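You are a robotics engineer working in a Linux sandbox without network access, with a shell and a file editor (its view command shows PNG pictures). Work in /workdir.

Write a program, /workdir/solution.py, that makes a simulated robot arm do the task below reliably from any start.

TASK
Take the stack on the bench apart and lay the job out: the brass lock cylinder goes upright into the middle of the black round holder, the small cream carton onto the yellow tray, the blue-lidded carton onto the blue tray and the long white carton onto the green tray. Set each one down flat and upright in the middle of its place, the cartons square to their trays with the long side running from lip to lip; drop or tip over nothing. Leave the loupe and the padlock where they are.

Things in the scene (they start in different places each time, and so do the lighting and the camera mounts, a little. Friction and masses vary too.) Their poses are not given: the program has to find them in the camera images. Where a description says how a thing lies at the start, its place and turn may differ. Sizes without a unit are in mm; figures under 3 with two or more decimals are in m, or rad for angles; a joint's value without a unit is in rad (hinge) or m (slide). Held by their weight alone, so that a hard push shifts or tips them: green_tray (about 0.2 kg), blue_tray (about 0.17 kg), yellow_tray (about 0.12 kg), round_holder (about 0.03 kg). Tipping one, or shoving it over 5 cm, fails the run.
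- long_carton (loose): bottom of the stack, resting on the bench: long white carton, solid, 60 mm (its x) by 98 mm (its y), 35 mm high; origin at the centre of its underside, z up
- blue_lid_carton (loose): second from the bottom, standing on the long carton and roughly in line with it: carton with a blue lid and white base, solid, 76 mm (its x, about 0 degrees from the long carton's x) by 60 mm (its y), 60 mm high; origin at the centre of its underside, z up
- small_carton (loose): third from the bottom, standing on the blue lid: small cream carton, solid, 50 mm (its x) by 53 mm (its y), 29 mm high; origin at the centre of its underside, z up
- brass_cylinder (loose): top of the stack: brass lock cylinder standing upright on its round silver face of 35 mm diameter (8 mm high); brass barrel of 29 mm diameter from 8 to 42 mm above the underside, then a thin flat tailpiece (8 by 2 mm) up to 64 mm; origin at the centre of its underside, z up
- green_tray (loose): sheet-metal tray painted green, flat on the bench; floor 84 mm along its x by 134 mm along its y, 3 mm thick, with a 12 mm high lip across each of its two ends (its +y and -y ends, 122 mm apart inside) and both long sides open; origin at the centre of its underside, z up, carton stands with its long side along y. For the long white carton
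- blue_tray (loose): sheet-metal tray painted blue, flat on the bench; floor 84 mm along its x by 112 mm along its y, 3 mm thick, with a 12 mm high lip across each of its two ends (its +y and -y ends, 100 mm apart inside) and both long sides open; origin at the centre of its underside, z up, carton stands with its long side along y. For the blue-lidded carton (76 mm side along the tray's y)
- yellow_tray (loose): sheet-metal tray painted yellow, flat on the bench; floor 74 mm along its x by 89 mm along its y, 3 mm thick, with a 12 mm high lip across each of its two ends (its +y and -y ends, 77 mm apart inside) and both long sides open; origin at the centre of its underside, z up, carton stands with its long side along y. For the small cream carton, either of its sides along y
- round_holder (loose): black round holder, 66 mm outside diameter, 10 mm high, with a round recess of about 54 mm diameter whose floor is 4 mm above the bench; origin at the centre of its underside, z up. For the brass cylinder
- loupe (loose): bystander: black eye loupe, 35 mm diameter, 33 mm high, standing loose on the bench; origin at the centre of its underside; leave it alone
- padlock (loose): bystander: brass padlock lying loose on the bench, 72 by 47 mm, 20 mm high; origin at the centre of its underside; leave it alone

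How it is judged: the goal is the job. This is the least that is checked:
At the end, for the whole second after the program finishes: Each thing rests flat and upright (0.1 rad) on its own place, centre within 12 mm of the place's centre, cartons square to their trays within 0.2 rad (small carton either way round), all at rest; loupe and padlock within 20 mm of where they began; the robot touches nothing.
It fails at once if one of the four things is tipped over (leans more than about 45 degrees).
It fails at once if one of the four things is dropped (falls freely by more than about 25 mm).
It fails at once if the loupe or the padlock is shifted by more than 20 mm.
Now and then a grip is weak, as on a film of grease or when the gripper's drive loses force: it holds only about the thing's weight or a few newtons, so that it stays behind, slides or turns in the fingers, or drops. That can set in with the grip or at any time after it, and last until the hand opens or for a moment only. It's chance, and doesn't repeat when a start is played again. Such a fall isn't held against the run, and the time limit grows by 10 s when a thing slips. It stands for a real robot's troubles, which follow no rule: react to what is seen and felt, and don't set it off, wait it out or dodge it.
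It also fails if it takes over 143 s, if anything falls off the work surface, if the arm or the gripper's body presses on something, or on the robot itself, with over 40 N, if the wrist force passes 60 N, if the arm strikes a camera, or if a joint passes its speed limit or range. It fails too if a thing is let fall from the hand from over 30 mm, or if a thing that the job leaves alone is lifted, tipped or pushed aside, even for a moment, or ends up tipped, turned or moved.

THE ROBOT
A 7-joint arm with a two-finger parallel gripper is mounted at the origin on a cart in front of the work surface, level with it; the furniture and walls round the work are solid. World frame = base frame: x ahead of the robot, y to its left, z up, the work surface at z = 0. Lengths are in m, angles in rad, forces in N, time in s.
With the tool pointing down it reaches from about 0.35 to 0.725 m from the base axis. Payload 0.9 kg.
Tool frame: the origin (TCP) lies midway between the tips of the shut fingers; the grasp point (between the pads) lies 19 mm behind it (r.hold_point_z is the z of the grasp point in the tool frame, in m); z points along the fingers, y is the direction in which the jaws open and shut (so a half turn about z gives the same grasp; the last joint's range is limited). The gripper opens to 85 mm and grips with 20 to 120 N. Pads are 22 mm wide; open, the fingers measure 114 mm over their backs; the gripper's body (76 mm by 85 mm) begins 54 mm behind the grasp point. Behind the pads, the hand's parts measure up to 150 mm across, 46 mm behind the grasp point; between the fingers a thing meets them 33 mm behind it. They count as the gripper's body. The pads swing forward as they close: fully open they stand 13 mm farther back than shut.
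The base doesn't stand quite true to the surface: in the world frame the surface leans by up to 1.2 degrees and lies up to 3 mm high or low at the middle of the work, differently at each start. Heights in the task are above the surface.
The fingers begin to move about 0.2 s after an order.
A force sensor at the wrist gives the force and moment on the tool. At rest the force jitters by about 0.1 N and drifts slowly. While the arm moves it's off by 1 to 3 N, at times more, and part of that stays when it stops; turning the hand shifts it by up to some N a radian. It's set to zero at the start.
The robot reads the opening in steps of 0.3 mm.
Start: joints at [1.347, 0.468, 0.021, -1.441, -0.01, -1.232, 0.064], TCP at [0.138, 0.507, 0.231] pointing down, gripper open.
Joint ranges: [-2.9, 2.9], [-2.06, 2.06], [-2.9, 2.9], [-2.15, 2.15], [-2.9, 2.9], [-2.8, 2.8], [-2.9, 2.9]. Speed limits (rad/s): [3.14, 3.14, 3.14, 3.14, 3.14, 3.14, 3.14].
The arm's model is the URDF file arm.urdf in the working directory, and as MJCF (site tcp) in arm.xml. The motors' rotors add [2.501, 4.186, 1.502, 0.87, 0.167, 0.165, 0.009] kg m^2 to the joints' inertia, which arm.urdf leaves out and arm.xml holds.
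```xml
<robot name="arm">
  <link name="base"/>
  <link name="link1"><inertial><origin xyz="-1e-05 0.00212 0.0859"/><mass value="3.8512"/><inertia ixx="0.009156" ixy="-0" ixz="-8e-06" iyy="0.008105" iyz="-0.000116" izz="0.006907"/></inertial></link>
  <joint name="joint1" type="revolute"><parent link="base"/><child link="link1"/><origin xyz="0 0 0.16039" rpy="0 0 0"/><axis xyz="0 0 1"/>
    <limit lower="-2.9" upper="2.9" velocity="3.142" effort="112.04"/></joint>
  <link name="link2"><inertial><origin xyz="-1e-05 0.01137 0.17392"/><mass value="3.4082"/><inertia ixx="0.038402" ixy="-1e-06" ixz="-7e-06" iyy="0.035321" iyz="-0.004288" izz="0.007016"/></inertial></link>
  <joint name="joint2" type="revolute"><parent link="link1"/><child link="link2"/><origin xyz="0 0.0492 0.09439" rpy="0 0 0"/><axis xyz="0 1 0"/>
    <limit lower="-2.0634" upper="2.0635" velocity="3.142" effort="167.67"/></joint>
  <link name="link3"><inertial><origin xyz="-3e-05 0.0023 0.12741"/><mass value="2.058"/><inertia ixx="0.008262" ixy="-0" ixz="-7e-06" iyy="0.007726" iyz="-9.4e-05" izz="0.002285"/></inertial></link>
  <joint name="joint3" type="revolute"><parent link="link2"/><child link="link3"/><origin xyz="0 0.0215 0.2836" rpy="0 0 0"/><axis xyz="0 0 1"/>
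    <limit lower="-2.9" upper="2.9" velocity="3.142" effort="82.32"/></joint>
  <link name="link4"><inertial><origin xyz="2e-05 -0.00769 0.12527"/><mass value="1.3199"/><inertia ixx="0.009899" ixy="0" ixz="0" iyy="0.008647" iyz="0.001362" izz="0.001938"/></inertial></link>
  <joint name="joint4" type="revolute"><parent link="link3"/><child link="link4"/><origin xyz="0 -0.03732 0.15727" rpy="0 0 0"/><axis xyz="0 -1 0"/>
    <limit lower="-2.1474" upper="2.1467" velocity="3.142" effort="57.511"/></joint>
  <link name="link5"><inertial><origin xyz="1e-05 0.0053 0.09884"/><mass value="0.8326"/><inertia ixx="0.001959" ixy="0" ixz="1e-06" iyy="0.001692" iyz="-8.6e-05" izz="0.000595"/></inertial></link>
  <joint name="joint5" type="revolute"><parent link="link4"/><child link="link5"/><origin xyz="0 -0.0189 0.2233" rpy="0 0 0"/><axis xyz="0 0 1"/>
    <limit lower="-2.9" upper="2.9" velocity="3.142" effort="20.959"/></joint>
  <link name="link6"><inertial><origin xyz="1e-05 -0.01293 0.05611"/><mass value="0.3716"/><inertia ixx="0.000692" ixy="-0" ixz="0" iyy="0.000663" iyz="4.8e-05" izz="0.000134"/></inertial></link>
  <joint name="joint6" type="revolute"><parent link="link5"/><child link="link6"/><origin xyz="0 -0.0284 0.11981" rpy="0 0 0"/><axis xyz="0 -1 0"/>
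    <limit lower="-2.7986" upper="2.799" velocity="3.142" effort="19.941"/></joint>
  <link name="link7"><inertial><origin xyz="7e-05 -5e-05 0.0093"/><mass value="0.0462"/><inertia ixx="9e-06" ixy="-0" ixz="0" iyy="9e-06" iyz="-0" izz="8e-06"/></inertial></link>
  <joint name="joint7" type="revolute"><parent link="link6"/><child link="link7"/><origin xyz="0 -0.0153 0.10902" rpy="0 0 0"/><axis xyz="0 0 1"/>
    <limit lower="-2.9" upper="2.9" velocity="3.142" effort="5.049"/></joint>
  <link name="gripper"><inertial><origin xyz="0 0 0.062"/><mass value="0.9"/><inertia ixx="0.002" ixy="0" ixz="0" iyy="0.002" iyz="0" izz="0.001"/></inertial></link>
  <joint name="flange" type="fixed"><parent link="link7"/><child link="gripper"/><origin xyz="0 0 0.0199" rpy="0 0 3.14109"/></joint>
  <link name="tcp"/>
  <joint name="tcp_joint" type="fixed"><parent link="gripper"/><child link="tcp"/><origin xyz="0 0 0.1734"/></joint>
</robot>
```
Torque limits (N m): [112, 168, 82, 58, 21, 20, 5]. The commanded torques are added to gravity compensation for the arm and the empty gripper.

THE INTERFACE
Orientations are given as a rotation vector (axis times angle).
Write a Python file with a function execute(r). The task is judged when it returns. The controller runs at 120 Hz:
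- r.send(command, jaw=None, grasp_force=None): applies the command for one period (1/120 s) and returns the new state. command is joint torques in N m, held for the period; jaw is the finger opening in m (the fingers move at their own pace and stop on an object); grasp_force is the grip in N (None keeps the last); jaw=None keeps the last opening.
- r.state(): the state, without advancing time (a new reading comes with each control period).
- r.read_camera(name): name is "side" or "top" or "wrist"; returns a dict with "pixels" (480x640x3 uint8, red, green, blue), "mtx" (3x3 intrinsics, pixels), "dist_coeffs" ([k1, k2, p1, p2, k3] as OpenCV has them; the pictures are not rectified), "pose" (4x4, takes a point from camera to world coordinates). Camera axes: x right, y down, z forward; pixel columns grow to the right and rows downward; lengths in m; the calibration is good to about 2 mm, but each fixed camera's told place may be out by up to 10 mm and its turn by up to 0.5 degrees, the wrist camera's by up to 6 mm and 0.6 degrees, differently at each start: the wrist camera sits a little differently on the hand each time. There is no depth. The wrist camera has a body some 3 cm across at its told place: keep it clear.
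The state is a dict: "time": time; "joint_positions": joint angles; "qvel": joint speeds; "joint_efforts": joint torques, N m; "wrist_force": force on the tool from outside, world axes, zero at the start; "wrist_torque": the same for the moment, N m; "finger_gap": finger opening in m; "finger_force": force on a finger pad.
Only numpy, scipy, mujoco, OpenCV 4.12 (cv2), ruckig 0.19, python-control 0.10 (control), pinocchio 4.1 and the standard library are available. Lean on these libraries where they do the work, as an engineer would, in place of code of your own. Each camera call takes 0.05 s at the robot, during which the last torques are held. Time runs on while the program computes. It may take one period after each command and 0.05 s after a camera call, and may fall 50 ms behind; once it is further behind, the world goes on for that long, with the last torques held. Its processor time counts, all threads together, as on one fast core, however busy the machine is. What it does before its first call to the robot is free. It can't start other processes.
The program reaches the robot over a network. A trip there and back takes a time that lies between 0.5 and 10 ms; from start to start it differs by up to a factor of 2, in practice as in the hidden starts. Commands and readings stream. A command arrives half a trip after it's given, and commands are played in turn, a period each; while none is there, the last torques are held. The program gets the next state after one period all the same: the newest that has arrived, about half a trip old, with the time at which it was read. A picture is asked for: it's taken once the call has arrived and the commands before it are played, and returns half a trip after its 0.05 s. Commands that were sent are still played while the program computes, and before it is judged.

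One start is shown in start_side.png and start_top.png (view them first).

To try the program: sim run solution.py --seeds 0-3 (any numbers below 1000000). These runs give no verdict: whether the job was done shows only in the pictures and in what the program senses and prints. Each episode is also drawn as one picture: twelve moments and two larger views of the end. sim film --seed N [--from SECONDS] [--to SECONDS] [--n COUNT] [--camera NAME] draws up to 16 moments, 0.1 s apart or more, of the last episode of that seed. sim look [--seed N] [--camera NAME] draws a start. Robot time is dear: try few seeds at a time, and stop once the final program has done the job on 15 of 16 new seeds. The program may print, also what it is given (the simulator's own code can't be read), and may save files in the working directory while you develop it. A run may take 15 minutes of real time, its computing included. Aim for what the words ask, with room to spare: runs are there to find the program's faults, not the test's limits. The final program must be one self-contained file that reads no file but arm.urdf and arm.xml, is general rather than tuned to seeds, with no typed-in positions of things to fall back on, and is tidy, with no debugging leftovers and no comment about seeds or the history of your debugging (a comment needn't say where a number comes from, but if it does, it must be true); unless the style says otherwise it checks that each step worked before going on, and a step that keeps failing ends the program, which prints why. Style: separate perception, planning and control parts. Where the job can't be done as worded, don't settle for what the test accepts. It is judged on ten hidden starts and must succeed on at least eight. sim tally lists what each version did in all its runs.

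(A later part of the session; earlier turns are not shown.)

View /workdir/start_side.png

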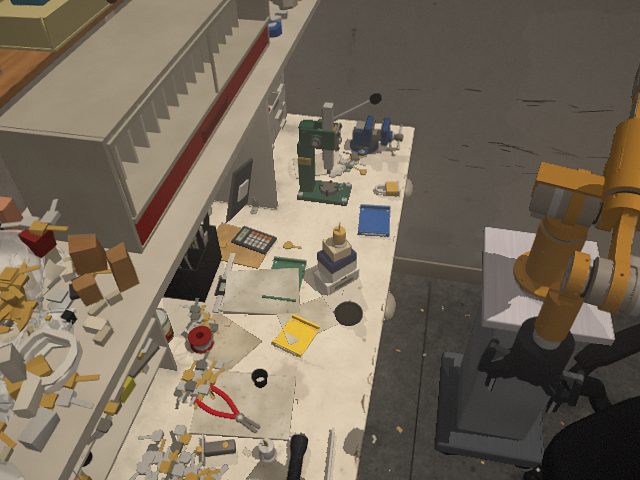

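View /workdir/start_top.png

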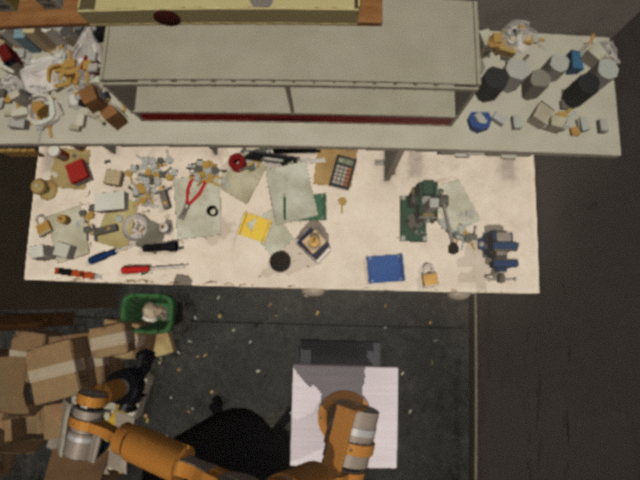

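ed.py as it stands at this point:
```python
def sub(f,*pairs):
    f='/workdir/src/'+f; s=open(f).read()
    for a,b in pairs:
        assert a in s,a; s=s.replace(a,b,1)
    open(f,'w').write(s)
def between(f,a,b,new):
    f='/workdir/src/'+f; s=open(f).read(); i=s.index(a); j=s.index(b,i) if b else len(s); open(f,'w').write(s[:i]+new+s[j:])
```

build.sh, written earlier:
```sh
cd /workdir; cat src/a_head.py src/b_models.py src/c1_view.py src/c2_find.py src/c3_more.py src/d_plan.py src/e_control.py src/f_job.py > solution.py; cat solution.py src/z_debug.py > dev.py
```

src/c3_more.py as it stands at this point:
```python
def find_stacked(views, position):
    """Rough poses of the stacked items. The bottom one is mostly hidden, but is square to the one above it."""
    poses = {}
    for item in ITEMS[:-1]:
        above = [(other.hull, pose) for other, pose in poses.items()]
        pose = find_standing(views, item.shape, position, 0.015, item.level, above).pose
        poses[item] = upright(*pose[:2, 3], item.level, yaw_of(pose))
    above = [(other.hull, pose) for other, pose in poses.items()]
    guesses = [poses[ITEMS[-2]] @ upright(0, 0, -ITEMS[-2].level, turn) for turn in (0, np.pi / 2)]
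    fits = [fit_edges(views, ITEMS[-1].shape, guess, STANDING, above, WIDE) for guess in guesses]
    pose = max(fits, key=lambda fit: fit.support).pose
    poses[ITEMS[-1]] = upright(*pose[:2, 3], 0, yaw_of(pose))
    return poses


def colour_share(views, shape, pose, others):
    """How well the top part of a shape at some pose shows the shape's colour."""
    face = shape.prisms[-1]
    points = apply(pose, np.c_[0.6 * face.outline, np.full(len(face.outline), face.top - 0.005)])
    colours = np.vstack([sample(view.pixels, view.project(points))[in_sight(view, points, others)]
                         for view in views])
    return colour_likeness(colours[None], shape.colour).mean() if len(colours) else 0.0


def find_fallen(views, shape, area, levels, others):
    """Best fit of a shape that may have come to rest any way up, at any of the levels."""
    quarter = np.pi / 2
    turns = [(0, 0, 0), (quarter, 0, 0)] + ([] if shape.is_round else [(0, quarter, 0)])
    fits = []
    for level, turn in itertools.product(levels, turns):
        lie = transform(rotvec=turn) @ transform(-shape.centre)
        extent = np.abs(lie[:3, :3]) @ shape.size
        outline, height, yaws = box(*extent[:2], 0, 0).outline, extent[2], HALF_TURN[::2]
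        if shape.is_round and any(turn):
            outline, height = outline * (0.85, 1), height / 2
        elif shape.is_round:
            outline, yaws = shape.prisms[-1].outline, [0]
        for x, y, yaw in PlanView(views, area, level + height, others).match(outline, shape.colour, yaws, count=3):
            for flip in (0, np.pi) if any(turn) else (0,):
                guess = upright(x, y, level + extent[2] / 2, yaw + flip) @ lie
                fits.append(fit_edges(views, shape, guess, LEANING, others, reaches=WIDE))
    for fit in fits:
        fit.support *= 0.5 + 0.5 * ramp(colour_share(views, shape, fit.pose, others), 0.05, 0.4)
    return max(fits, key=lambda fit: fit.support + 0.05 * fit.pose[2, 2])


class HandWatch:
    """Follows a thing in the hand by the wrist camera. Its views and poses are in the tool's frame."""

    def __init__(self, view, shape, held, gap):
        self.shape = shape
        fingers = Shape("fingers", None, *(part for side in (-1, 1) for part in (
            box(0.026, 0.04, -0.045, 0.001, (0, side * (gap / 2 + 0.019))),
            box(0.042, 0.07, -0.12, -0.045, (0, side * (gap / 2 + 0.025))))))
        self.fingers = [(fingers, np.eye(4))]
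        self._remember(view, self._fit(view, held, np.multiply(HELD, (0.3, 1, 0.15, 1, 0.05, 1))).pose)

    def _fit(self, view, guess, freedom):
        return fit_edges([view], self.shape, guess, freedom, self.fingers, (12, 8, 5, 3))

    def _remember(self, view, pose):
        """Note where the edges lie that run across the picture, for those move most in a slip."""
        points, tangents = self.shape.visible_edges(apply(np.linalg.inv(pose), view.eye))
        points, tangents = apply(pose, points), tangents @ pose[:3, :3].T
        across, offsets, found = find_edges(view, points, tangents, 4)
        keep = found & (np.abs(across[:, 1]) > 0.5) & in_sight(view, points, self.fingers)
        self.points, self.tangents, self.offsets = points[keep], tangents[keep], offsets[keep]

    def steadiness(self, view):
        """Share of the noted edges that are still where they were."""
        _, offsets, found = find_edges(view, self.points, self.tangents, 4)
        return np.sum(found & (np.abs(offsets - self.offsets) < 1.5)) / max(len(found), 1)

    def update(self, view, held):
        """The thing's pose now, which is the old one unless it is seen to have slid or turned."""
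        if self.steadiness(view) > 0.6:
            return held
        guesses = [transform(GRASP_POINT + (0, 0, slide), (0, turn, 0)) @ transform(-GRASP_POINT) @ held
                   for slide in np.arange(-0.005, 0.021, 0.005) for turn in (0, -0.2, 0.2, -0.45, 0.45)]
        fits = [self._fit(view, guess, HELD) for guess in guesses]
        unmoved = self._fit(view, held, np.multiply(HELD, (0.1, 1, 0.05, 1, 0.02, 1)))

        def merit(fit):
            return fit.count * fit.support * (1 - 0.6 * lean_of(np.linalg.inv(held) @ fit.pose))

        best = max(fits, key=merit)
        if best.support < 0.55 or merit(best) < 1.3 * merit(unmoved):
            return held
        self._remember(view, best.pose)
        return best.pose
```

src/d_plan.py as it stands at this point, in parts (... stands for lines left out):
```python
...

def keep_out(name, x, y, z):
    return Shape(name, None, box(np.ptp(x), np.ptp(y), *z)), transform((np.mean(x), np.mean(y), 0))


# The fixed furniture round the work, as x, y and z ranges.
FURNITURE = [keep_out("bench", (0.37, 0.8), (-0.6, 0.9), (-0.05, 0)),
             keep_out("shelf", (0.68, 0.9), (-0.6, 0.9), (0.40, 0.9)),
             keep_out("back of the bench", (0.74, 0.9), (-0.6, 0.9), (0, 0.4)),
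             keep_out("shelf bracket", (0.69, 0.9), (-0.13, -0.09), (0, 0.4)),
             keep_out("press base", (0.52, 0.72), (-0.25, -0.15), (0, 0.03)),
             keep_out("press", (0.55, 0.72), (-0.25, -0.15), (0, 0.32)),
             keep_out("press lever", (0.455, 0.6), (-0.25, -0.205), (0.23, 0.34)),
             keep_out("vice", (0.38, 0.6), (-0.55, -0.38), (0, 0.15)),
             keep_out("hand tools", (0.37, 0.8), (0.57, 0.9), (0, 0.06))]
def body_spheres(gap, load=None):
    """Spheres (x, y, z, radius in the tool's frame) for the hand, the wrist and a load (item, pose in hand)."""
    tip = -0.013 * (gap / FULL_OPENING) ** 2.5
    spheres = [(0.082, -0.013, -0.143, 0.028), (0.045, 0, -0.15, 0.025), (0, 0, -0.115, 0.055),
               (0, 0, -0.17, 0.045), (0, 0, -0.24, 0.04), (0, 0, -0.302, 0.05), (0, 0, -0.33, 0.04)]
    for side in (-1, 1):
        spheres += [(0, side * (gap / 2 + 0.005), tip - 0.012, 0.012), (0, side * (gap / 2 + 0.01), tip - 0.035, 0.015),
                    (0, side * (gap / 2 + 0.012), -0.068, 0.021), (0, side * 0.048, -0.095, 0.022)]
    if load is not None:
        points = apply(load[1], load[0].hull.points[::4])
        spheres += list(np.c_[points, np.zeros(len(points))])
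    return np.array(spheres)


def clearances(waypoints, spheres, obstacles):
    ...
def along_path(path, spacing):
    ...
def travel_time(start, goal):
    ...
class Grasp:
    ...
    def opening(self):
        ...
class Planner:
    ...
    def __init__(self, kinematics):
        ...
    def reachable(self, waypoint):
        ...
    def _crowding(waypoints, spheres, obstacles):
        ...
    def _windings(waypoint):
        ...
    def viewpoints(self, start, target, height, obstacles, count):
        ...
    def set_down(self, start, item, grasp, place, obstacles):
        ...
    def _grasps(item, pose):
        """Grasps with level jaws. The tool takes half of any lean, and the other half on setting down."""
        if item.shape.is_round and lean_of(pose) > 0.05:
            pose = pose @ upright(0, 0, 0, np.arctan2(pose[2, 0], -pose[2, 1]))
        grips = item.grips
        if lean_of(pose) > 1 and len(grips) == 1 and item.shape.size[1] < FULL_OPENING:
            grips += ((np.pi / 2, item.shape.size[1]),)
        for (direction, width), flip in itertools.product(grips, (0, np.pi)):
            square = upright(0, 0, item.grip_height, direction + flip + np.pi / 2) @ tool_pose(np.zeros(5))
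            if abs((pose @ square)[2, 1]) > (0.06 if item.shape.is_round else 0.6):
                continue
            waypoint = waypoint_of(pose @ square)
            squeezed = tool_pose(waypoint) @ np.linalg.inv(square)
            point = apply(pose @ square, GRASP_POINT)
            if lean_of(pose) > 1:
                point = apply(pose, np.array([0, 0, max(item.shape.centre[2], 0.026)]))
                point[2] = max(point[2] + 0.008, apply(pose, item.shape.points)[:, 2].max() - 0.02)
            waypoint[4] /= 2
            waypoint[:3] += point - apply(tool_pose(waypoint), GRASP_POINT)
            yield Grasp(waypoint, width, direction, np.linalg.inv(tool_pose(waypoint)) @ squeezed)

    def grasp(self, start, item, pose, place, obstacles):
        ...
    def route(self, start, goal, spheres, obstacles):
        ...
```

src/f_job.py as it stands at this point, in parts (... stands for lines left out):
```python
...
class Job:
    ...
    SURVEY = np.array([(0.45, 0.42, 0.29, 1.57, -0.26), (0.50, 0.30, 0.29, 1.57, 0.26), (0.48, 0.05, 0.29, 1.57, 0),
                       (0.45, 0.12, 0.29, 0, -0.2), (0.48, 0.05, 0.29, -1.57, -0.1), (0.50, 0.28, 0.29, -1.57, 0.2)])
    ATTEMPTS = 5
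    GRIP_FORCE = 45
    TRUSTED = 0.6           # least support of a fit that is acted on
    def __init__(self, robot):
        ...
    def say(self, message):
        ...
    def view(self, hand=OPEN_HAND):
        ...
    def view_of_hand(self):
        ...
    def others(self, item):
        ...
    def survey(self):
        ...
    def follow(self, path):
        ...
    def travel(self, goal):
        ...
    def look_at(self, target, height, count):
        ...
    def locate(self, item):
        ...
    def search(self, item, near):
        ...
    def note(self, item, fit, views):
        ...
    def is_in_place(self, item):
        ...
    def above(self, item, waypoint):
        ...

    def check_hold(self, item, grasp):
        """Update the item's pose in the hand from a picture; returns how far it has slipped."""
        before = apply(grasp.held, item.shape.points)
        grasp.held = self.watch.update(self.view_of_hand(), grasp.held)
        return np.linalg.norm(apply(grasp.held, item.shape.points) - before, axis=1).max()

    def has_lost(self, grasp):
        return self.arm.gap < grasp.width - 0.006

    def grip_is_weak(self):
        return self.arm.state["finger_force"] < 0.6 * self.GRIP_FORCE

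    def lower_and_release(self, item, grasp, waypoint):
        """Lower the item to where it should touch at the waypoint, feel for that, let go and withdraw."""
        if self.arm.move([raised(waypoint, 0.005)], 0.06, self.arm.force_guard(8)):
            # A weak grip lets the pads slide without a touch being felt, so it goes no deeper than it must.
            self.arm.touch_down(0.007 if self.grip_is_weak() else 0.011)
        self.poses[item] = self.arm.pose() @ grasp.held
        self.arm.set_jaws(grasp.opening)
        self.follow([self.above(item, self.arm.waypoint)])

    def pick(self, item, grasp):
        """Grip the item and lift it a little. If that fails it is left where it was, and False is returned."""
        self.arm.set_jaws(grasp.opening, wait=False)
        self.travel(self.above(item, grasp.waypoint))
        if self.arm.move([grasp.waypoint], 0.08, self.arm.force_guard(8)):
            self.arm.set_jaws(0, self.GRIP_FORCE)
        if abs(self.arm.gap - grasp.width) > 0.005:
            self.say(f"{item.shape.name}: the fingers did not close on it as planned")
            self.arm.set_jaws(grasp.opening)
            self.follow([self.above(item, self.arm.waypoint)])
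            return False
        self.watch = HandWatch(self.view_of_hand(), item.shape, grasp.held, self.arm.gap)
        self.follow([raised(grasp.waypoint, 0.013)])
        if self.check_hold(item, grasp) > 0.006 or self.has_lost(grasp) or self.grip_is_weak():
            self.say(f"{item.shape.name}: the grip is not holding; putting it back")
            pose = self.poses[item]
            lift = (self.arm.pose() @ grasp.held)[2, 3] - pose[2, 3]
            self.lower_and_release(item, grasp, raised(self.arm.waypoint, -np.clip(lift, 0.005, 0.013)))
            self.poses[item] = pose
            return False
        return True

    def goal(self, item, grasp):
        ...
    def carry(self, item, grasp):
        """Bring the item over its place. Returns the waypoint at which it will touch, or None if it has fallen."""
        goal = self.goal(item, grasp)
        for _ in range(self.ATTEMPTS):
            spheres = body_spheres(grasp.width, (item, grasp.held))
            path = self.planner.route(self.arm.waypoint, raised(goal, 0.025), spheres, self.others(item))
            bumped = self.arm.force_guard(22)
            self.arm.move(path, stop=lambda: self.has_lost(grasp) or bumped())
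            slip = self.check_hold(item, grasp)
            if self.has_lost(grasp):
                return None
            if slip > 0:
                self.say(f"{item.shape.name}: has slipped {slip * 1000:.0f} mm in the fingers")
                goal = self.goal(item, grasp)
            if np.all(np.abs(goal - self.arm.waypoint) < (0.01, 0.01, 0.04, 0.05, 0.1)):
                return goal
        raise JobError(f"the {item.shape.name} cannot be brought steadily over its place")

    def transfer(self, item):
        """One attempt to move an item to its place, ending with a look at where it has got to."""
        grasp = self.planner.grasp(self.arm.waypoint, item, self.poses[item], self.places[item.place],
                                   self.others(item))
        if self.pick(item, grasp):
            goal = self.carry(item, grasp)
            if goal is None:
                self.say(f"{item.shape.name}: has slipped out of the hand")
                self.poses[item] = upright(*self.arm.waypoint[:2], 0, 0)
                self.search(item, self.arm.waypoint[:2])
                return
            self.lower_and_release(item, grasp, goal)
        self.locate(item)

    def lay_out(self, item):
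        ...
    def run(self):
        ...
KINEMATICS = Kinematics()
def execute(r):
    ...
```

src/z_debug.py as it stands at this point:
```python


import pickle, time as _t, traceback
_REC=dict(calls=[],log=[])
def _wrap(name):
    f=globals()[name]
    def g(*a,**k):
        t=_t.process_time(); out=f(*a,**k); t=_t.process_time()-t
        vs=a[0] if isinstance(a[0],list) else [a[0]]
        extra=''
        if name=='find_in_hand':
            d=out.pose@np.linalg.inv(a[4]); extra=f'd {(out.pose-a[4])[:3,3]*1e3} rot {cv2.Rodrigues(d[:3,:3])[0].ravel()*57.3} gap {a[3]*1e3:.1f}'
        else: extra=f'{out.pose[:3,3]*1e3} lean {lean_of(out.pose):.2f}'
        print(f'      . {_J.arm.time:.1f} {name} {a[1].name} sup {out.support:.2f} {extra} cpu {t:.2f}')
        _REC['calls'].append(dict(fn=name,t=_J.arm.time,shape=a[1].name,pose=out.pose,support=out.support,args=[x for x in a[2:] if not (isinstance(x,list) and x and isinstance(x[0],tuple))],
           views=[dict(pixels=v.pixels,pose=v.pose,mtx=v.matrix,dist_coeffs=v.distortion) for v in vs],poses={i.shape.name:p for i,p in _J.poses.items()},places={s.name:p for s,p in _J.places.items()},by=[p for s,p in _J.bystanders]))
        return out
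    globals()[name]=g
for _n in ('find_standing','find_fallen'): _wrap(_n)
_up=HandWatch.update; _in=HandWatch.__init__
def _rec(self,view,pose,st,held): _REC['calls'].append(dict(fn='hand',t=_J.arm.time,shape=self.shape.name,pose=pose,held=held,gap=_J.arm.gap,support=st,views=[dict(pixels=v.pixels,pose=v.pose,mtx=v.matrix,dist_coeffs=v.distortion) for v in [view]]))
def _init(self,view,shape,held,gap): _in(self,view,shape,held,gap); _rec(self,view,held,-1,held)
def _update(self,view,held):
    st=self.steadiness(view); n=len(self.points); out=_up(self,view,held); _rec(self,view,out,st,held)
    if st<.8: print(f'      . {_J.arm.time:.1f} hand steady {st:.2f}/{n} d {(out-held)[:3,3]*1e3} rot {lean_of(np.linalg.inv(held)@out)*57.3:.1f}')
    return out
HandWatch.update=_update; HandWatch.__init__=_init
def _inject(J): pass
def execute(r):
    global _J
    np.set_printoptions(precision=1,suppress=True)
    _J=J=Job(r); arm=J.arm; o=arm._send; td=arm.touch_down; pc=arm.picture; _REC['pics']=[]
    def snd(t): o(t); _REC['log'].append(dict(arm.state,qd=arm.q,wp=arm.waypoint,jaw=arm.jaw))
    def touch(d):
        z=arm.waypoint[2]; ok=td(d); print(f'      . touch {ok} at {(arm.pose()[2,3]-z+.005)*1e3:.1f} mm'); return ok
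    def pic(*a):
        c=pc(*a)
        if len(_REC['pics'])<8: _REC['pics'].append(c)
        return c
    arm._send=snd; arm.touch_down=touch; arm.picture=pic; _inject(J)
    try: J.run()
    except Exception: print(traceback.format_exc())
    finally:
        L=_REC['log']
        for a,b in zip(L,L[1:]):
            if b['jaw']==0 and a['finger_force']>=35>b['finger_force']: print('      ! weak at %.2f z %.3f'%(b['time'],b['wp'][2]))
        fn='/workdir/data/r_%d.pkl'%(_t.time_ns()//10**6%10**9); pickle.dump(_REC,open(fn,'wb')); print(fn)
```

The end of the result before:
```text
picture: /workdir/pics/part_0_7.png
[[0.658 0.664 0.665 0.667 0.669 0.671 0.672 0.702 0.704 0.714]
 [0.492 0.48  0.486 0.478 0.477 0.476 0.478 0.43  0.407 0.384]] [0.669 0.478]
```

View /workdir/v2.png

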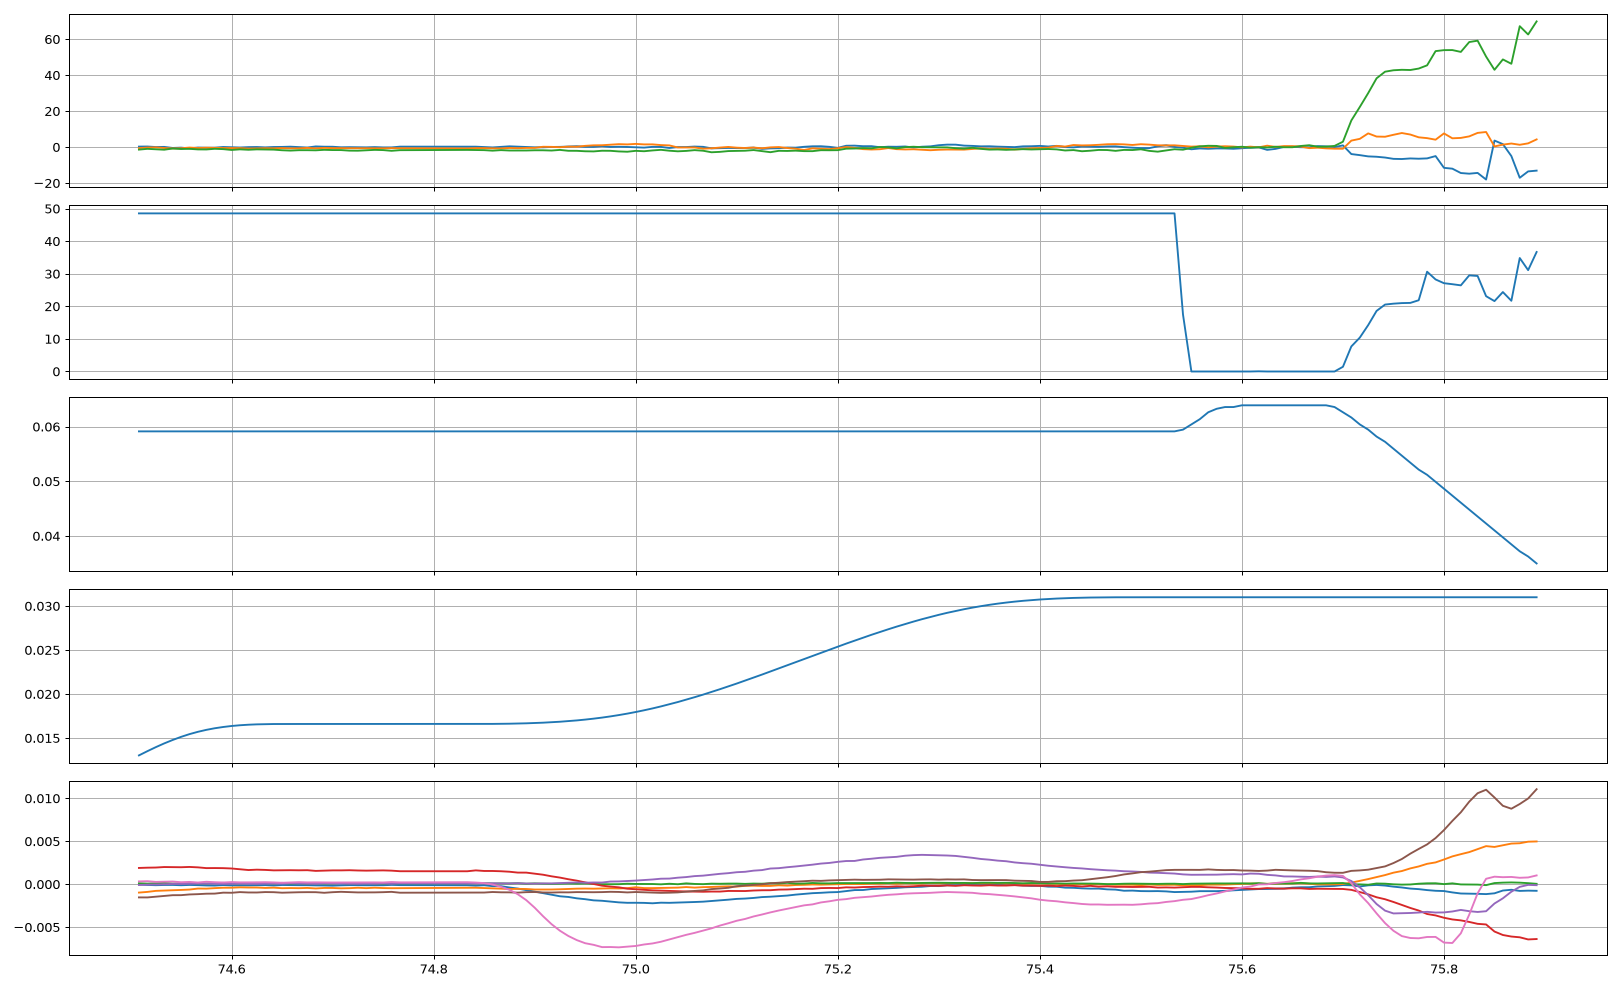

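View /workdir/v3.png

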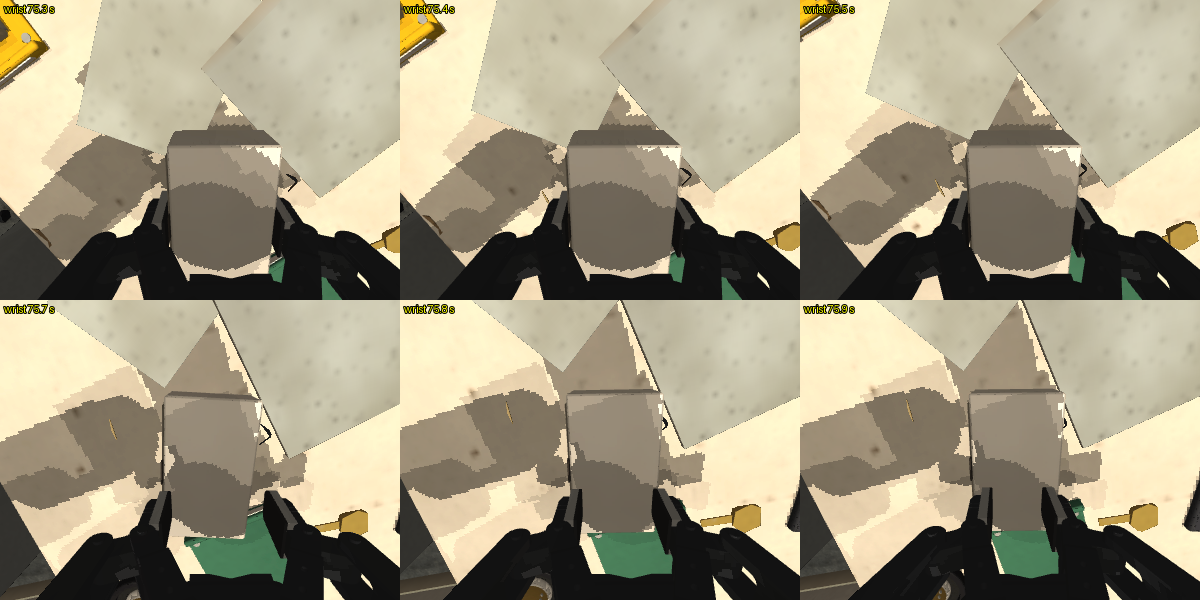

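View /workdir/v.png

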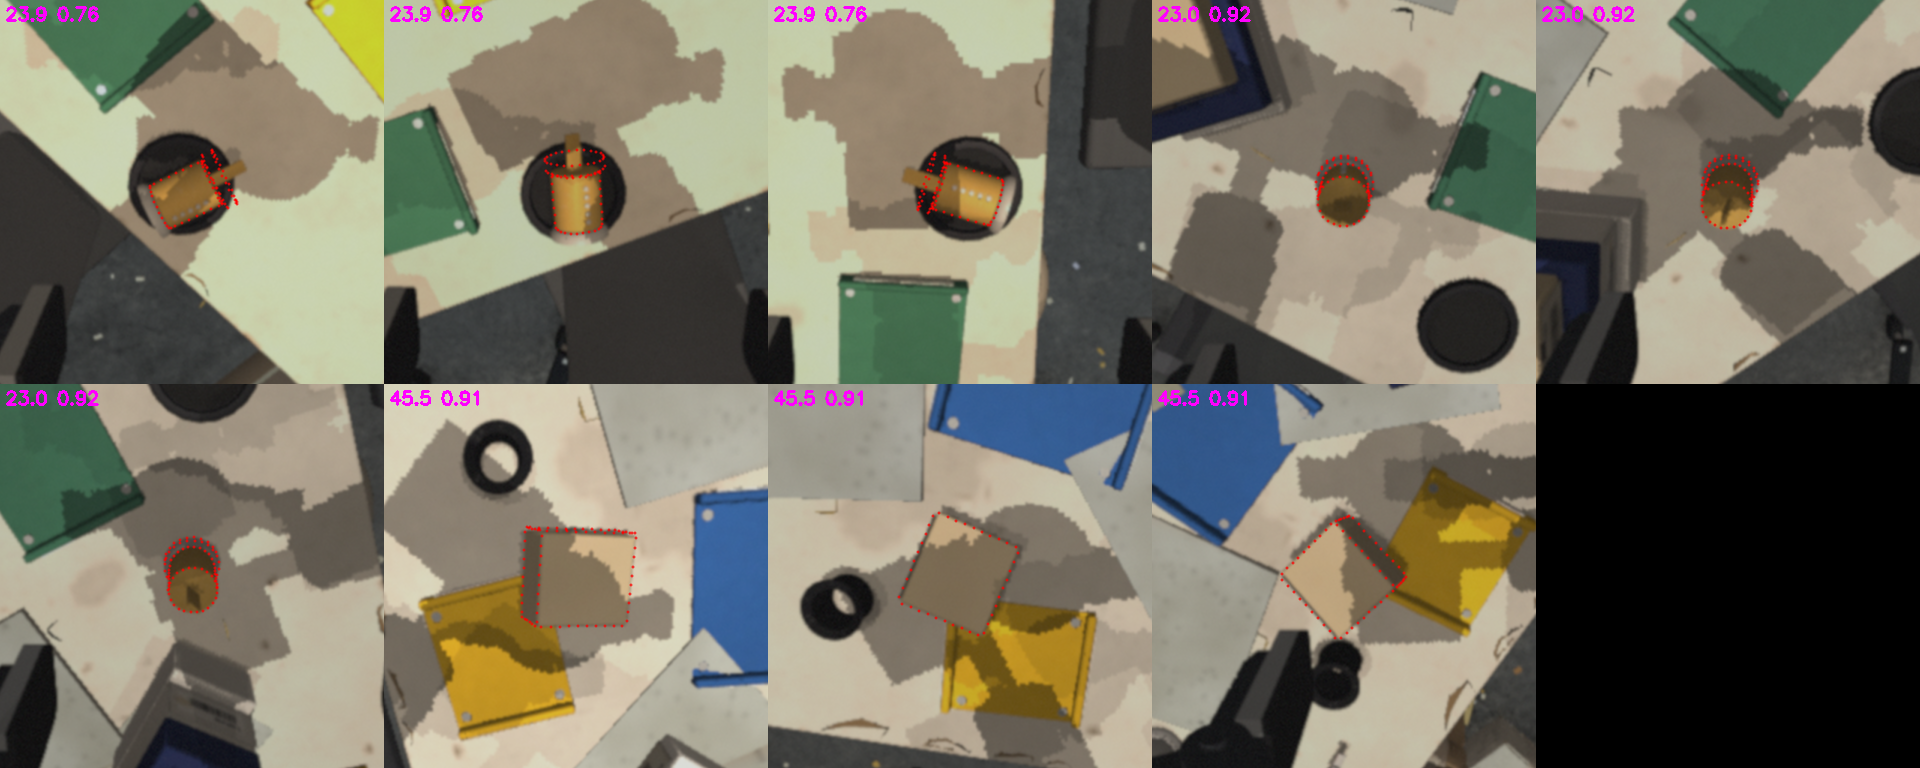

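```bash
cd /workdir; python - <<'E'
from ed import *
sub('c3_more.py',('''        lie = transform(rotvec=turn) @ transform(-shape.centre)
''','''        lie = transform(rotvec=turn) @ transform(-shape.centre)
'''),('''            outline, height = outline * (0.85, 1), height / 2
''','''            barrel = shape.prisms[-1]
            outline, height = box(np.ptp(barrel.outline), barrel.top - barrel.bottom, 0, 0).outline, height / 2
            lie = lie @ transform((0, 0, -barrel.bottom / 2))
'''))
sub('d_plan.py',('(0.68, 0.9), (-0.6, 0.9), (0.40, 0.9)','(0.668, 0.9), (-0.6, 0.9), (0.44, 0.9)'),(', (0, 0, -0.33, 0.04)]',']'),
('''            waypoint[4] /= 2
            waypoint[:3] += point - apply(tool_pose(waypoint), GRASP_POINT)
            yield Grasp(waypoint, width, direction, np.linalg.inv(tool_pose(waypoint)) @ squeezed)
''','''            for share in (0.3, 0.5, 0.7) if lean_of(pose) > 1 else (0.5,):
                tilted = waypoint * (1, 1, 1, 1, share)
                tilted[:3] += point - apply(tool_pose(tilted), GRASP_POINT)
                yield Grasp(tilted, width, direction, np.linalg.inv(tool_pose(tilted)) @ squeezed)
'''),('The tool takes half of any lean, and the other half on setting down','The tool takes part of any lean now, and the rest on setting down'))
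between('f_job.py','    def has_lost','    def grip_is_weak','''    def has_lost(self):
        """Whether the fingers have shut as far as they may, with nothing between them."""
        return self.arm.gap < self.arm.jaw + 0.001 and self.arm.state["finger_force"] < 1

''')
between('f_job.py','    def carry','    def transfer','''    def trouble_guard(self):
        """A stop condition for carrying: a bump, a lost item, or a grip force that has just collapsed."""
        bumped, grip = self.arm.force_guard(15), self.arm.state["finger_force"]
        return lambda: bumped() or self.has_lost() or self.arm.state["finger_force"] < 0.2 * grip

    def carry(self, item, grasp):
        """Bring the item over its place. Returns the waypoint at which it will touch, or None if it has fallen."""
        goal = self.goal(item, grasp)
        for _ in range(self.ATTEMPTS):
            spheres = body_spheres(grasp.width, (item, grasp.held))
            path = self.planner.route(self.arm.waypoint, raised(goal, 0.025), spheres, self.others(item))
            self.arm.move(path, 0.3, self.trouble_guard())
            slip = self.check_hold(item, grasp)
            if self.has_lost():
                return None
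            if slip > 0:
                self.say(f"{item.shape.name}: has slipped {slip * 1000:.0f} mm in the fingers")
                goal = self.goal(item, grasp)
            if np.all(np.abs(goal - self.arm.waypoint) < (0.01, 0.01, 0.04, 0.05, 0.1)):
                return goal
            self.arm.move([raised(self.arm.waypoint, slip)])
            self.arm.park()
        raise JobError(f"the {item.shape.name} cannot be brought steadily over its place")

''')
sub('f_job.py',('self.has_lost(grasp)','self.has_lost()'),
('        self.watch = HandWatch','''        # Should the item fall, fingers free to shut fully would swing forward and press on it.
        self.arm.set_jaws(self.arm.gap - 0.004, self.GRIP_FORCE, wait=False)
        self.watch = HandWatch'''),
('self.arm.set_jaws(0, self.GRIP_FORCE)','self.arm.set_jaws(grasp.width - 0.01, self.GRIP_FORCE)'),
('''                self.poses[item] = upright(*self.arm.waypoint[:2], 0, 0)
''','''                self.arm.set_jaws(grasp.opening)
                self.arm.move([raised(self.arm.waypoint, 0.045)])
                self.poses[item] = upright(*self.arm.waypoint[:2], 0, 0)
'''))
sub('z_debug.py',("b['jaw']==0 and","b['jaw'] is not None and b['jaw']<b['finger_gap'] and"),("print('      ! weak at %.2f z %.3f'%(b['time'],b['wp'][2]))","print('      ! weak at %.2f z %.3f'%(b['time'],b['wp'][2]),np.array([l['finger_force'] for l in L if 0<l['time']-b['time']<1.2][3::10]))"))
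E
sed -n '/^def _inject(J):$/,$p' inj.py | sed "s/J.arm.jaw=0;/J.arm.jaw=S['j'];/; s/S\['w'\]=grasp.width/S['w']=grasp.width; S['j']=J.arm.jaw/" > src/z_inj.py; echo 'cat dev.py src/z_inj.py > inj.py' >> build.sh; sh build.sh; sim film --seed 5 --from 19 --to 23 --n 4 --camera side;  sim run inj.py --seeds 7-10 | grep -v ' 8.9 find'
```

```bash
cd /workdir; cp $(ls -t pics/part* | head -1) v3.png
```

View /workdir/v3.png

```text
picture: /workdir/pics/part_1_5.png
seed 7: ran (69.36 s, 6.08 s of it while the program computed)
  peaks (forces smoothed over 0.04 s; joint_speed as a share of its limit): {'wrist_N': 54.63, 'joint_speed': 0.66}
  printed:
          . 14.9 find_standing brass cylinder sup 0.89 [531.9 200.  123.2] lean 0.00 cpu 0.06
          INJECT 18.3667 [510.4 138.  153.2 537.3   0. ]
          . 18.6 hand steady 0.20/30 d [0. 0. 0.] rot 0.0
          . 18.9 hand steady 0.07/30 d [0. 0. 0.] rot 0.0
      18.9 s  brass cylinder: has slipped out of the hand
          . 23.8 find_fallen brass cylinder sup 0.94 [498.   78.8  -0.1] lean 0.01 cpu 0.71
      23.8 s  brass cylinder: 108.1 mm from the middle of the round holder, 0.000 rad off square, leaning 0.01 rad
          . touch True at 0.6 mm
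          . 34.2 find_standing brass cylinder sup 0.79 [455.5 -20.3   5.2] lean 0.00 cpu 0.06
      34.2 s  brass cylinder: 0.3 mm from the middle of the round holder, 0.000 rad off square, leaning 0.00 rad
          . 37.4 find_standing small carton sup 0.99 [530.2 201.7  95.2] lean 0.00 cpu 0.16
          INJECT 41.4833 [ 488.7  271.   111.  1244.8    0. ]
          . 41.7 hand steady 0.21/33 d [0. 0. 0.] rot 0.0
          . 42.1 hand steady 0.21/33 d [0. 0. 0.] rot 0.0
      42.1 s  small carton: has slipped out of the hand
          . 47.1 find_fallen small carton sup 0.93 [478.8 307.5   7.9] lean 0.19 cpu 1.57
      47.1 s  small carton: 32.8 mm from the middle of the yellow tray, 0.568 rad off square, leaning 0.19 rad
          . touch True at 1.6 mm
          . 58.2 find_standing small carton sup 0.94 [453.1 327.8   4.3] lean 0.00 cpu 0.15
      58.2 s  small carton: 1.4 mm from the middle of the yellow tray, 0.008 rad off square, leaning 0.00 rad
          . 61.3 find_standing blue-lidded carton sup 0.77 [532.4 199.7  34.2] lean 0.00 cpu 0.20
          INJECT 65.45 [ 582.5  282.9   63.2 1194.3   -0. ]
          . 65.7 hand steady 0.07/46 d [0. 0. 0.] rot 0.0
          . 66.2 hand steady 0.07/46 d [0. 0. 0.] rot 0.0
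          . 66.7 hand steady 0.00/46 d [0. 0. 0.] rot 0.0
          . 67.1 hand steady 0.09/46 d [0. 0. 0.] rot 0.0
          . 67.5 hand steady 0.04/46 d [0. 0. 0.] rot 0.0
      67.8 s  stopped: the blue-lidded carton cannot be brought steadily over its place
          ! weak at 18.43 z 0.153 [0. 0. 0. 0. 0. 0. 0. 0. 0. 0. 0. 0. 0.]
          ! weak at 41.54 z 0.111 [0. 0. 0. 0. 0. 0. 0. 0. 0. 0. 0. 0.]
          ! weak at 65.51 z 0.063 [ 0.   0.  46.1 46.2 46.8 48.4 48.2 47.2 48.8 49.8 50.4 50.2]
    /workdir/data/r_217174105.pkl
seed 8: ran (102.25 s, 9.89 s of it while the program computed)
  peaks (forces smoothed over 0.04 s; joint_speed as a share of its limit): {'wrist_N': 29.56, 'joint_speed': 0.66}
  printed:
          . 15.0 find_standing brass cylinder sup 0.94 [498.4 277.3 124.6] lean 0.00 cpu 0.06
          INJECT 19.3667 [461.8  68.1  91.5 922.4   0. ]
          . 19.7 hand steady 0.27/33 d [13.3  0.8 -8.8] rot 16.7
      19.7 s  brass cylinder: has slipped out of the hand
          . 24.9 find_fallen brass cylinder sup 0.89 [448.9   2.4   6.5] lean 0.02 cpu 0.73
      24.9 s  brass cylinder: 4.2 mm from the middle of the round holder, 0.000 rad off square, leaning 0.02 rad
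          . 28.9 find_standing small carton sup 0.93 [492.6 277.   95.8] lean 0.00 cpu 0.16
          INJECT 33.5583 [ 534.4  150.8  108.1 2048.9    0. ]
          . 33.8 hand steady 0.22/27 d [0. 0. 0.] rot 0.0
          . 34.1 hand steady 0.15/27 d [0. 0. 0.] rot 0.0
      34.1 s  small carton: has slipped out of the hand
          . 39.2 find_fallen small carton sup 0.91 [546.9 117.2   4.1] lean 0.05 cpu 1.51
      39.2 s  small carton: 142.3 mm from the middle of the yellow tray, 0.483 rad off square, leaning 0.05 rad
          . 43.5 hand steady 0.61/33 d [0. 0. 0.] rot 0.0
          . 43.8 hand steady 0.21/33 d [-4.5 -0.5 17.6] rot 2.0
      43.8 s  small carton: has slipped 19 mm in the fingers
          . 44.6 hand steady 0.26/35 d [ 0.  -1.4 20.2] rot 1.8
      44.6 s  small carton: has slipped out of the hand
          . 49.9 find_fallen small carton sup 0.91 [550.1 114.9   4.3] lean 0.03 cpu 1.45
      49.9 s  small carton: 139.1 mm from the middle of the yellow tray, 0.462 rad off square, leaning 0.03 rad
          . touch True at 3.9 mm
          . 60.2 find_standing small carton sup 0.86 [591.1 -18.3   5.6] lean 0.00 cpu 0.16
      60.2 s  small carton: 1.4 mm from the middle of the yellow tray, 0.012 rad off square, leaning 0.00 rad
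          . 63.7 find_standing blue-lidded carton sup 0.70 [492.6 277.8  34.3] lean 0.00 cpu 0.29
          INJECT 68.3667 [ 567.3  246.3   70.6 1812.2   -0. ]
          . 68.7 hand steady 0.15/46 d [0. 0. 0.] rot 0.0
      68.7 s  blue-lidded carton: has slipped out of the hand
          . 74.6 find_fallen blue-lidded carton sup 0.83 [588.9 235.2   2.8] lean 0.01 cpu 1.74
      74.6 s  blue-lidded carton: 29.2 mm from the middle of the blue tray, 0.117 rad off square, leaning 0.01 rad
          . touch True at 3.5 mm
          . 85.1 find_standing blue-lidded carton sup 0.78 [615.6 225.5   2.2] lean 0.03 cpu 0.29
      85.1 s  blue-lidded carton: 0.6 mm from the middle of the blue tray, 0.001 rad off square, leaning 0.03 rad
          . 88.1 find_standing long carton sup 0.94 [491.7 282.3   2.1] lean 0.00 cpu 0.21
          INJECT 92.4 [ 482.7  200.5   38.1 1935.1    0. ]
          . 92.7 hand steady 0.13/31 d [0. 0. 0.] rot 0.0
          . 93.5 hand steady 0.26/31 d [-1.1 -1.1  3. ] rot 2.1
      93.5 s  long carton: has slipped 5 mm in the fingers
          . 94.6 hand steady 0.20/30 d [ 2.6  0.2 13.6] rot 6.5
      94.6 s  long carton: has slipped 19 mm in the fingers
          . 95.9 hand steady 0.22/23 d [0. 0. 0.] rot 0.0
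          . 100.2 find_standing long carton sup 0.98 [476.2 120.5   6.6] lean 0.00 cpu 0.22
     100.2 s  long carton: 5.8 mm from the middle of the green tray, 0.088 rad off square, leaning 0.00 rad
     100.2 s  done: all four things are in their places
          ! weak at 19.43 z 0.082 [0. 0. 0. 0. 0. 0. 0. 0. 0. 0. 0. 0. 0.]
          ! weak at 32.18 z 0.099 [12.5 47.3 47.3 47.3 47.4 47.3 47.3 47.3 47.3 47.3 47.3 47.3 47.3 47.3]
          ! weak at 33.62 z 0.105 [0. 0. 0. 0. 0. 0. 0. 0. 0. 0. 0. 0. 0.]
          ! weak at 43.56 z 0.020 [16.9 10.3  9.4 13.8 14.8 14.7  0.   0.   0.   0.   0.   0. ]
          ! weak at 68.42 z 0.066 [0.  0.1 0.  0.  0.  0.  0.  0.  0.  0.  0.  0.  0. ]
          ! weak at 80.28 z 0.044 [18.1 51.  51.  51.  51.  51.  51.  51.  51.  51.  51.8 51.9 51.9  0. ]
          ! weak at 92.46 z 0.038 [ 0.   0.  42.3 44.8 44.8 44.8 45.2 45.7 46.8 47.6 47.9 47.3]
    /workdir/data/r_217230495.pkl
seed 9: ran (99.92 s, 7.42 s of it while the program computed)
  peaks (forces smoothed over 0.04 s; joint_speed as a share of its limit): {'wrist_N': 25.51, 'joint_speed': 0.66}
  printed:
          . 15.1 find_standing brass cylinder sup 0.90 [459.9 149.  124.4] lean 0.00 cpu 0.06
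          . 18.1 hand steady 0.76/33 d [0. 0. 0.] rot 0.0
          INJECT 19.2167 [517.  315.8 124.6  -4.5  -0. ]
          . 19.5 hand steady 0.12/33 d [-15.2   0.6   8.5] rot 30.6
      19.5 s  brass cylinder: has slipped out of the hand
          . 24.6 find_fallen brass cylinder sup 0.84 [541.2 396.7   0.7] lean 0.01 cpu 0.75
      24.6 s  brass cylinder: 51.6 mm from the middle of the round holder, 0.000 rad off square, leaning 0.01 rad
          . touch True at 0.7 mm
          . 34.2 find_standing brass cylinder sup 0.97 [562.5 443.8   5. ] lean 0.00 cpu 0.06
      34.2 s  brass cylinder: 0.5 mm from the middle of the round holder, 0.000 rad off square, leaning 0.00 rad
          . 37.6 find_standing small carton sup 0.78 [456.8 148.6  94.9] lean 0.00 cpu 0.16
          INJECT 42.4583 [ 559.8  266.    47.3 1686.1   -0. ]
          . 42.7 hand steady 0.09/33 d [0. 0. 0.] rot 0.0
          . 46.8 find_standing small carton sup 0.64 [579.6 280.5  26.8] lean 0.00 cpu 0.22
      46.8 s  small carton: 7.1 mm from the middle of the yellow tray, 0.157 rad off square, leaning 0.00 rad
      49.7 s  small carton: the fingers did not close on it as planned
          . 53.6 find_standing small carton sup 0.56 [583.4 274.3  25.8] lean 0.00 cpu 0.23
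          . 57.8 find_fallen small carton sup 0.94 [573.  276.    4.3] lean 0.04 cpu 1.44
      57.8 s  small carton: 4.8 mm from the middle of the yellow tray, 0.140 rad off square, leaning 0.04 rad
          . touch True at 2.4 mm
          . 67.7 find_standing small carton sup 0.83 [576.9 272.6   4.6] lean 0.00 cpu 0.15
      67.7 s  small carton: 2.0 mm from the middle of the yellow tray, 0.008 rad off square, leaning 0.00 rad
          . 70.7 find_standing blue-lidded carton sup 0.72 [458.3 150.6  35.5] lean 0.00 cpu 0.19
          INJECT 75.3083 [ 574.5    0.9   45.9 1288.8    0. ]
          . 75.5 hand steady 0.09/46 d [-2.5 -0.2 25.6] rot 2.3
      75.5 s  blue-lidded carton: has slipped 28 mm in the fingers
          . touch True at 1.7 mm
          . 80.4 find_standing blue-lidded carton sup 0.74 [581.3  -9.4   3.7] lean 0.00 cpu 0.22
      80.4 s  blue-lidded carton: 1.8 mm from the middle of the blue tray, 0.026 rad off square, leaning 0.00 rad
          . 83.6 find_standing long carton sup 0.93 [463.4 151.8  -0.2] lean 0.00 cpu 0.20
          INJECT 87.3833 [ 460.5   83.6   30.4 1094.7    0. ]
          . 87.6 hand steady 0.13/31 d [-1.9 -0.4 14.4] rot 2.9
      87.6 s  long carton: has slipped 17 mm in the fingers
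          . 88.4 hand steady 0.06/31 d [ 1.2 -0.1 15.2] rot 0.3
      88.4 s  long carton: has slipped out of the hand
          . 93.6 find_fallen long carton sup 0.96 [462.3  74.   -0.5] lean 0.01 cpu 0.80
      93.6 s  long carton: 157.5 mm from the middle of the green tray, 0.656 rad off square, leaning 0.01 rad
      98.1 s  stopped: the hand has met something on its way
          ! weak at 17.58 z 0.141 [ 4.6 45.5 45.6 45.6 45.6 45.6 45.6 45.6 45.6 45.6 45.6 45.6 45.6]
          ! weak at 19.27 z 0.116 [0. 0. 0. 0. 0. 0. 0. 0. 0. 0. 0. 0. 0.]
          ! weak at 42.52 z 0.040 [0.  0.  0.  0.  0.  4.6 4.8 2.2 0.  0.  0.  0.  0. ]
          ! weak at 75.37 z 0.045 [ 0.4  0.  48.4 48.4 48.4 48.4 48.4 48.4 48.4 48.4 48.4 48.4 48.8]
          ! weak at 87.44 z 0.031 [0.  0.  3.3 0.  0.  0.  0.  0.  0.  0.  0.  0. ]
    /workdir/data/r_217207223.pkl
seed 10: ran (28.07 s, 3.71 s of it while the program computed)
  peaks (forces smoothed over 0.04 s; joint_speed as a share of its limit): {'wrist_N': 7.34, 'joint_speed': 0.66}
  printed:
          . 16.0 find_standing brass cylinder sup 0.89 [587.7 111.5 123.8] lean 0.00 cpu 0.06
          INJECT 19.8833 [493.9  13.7 106.5 514.6  -0. ]
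          . 20.2 hand steady 0.42/33 d [ 6.4 -0.3  9.8] rot 5.8
      20.2 s  brass cylinder: has slipped out of the hand
          . 25.9 find_fallen brass cylinder sup 0.76 [ 449.2 -158.    19.5] lean 1.60 cpu 0.70
      25.9 s  brass cylinder: 122.1 mm from the middle of the round holder, 0.000 rad off square, leaning 1.60 rad
      25.9 s  stopped: no grasp of the brass cylinder is clear and within reach
          ! weak at 19.94 z 0.093 [0. 0. 0. 0. 0. 0. 0. 0. 0. 0. 0. 0. 0.]
    /workdir/data/r_217115415.pkl
seed 7 drawn, picture: /workdir/pics/film_27_7.png
seed 8 drawn, picture: /workdir/pics/film_27_8.png
seed 9 drawn, picture: /workdir/pics/film_27_9.png
seed 10 drawn, picture: /workdir/pics/film_27_10.png
4 run
```

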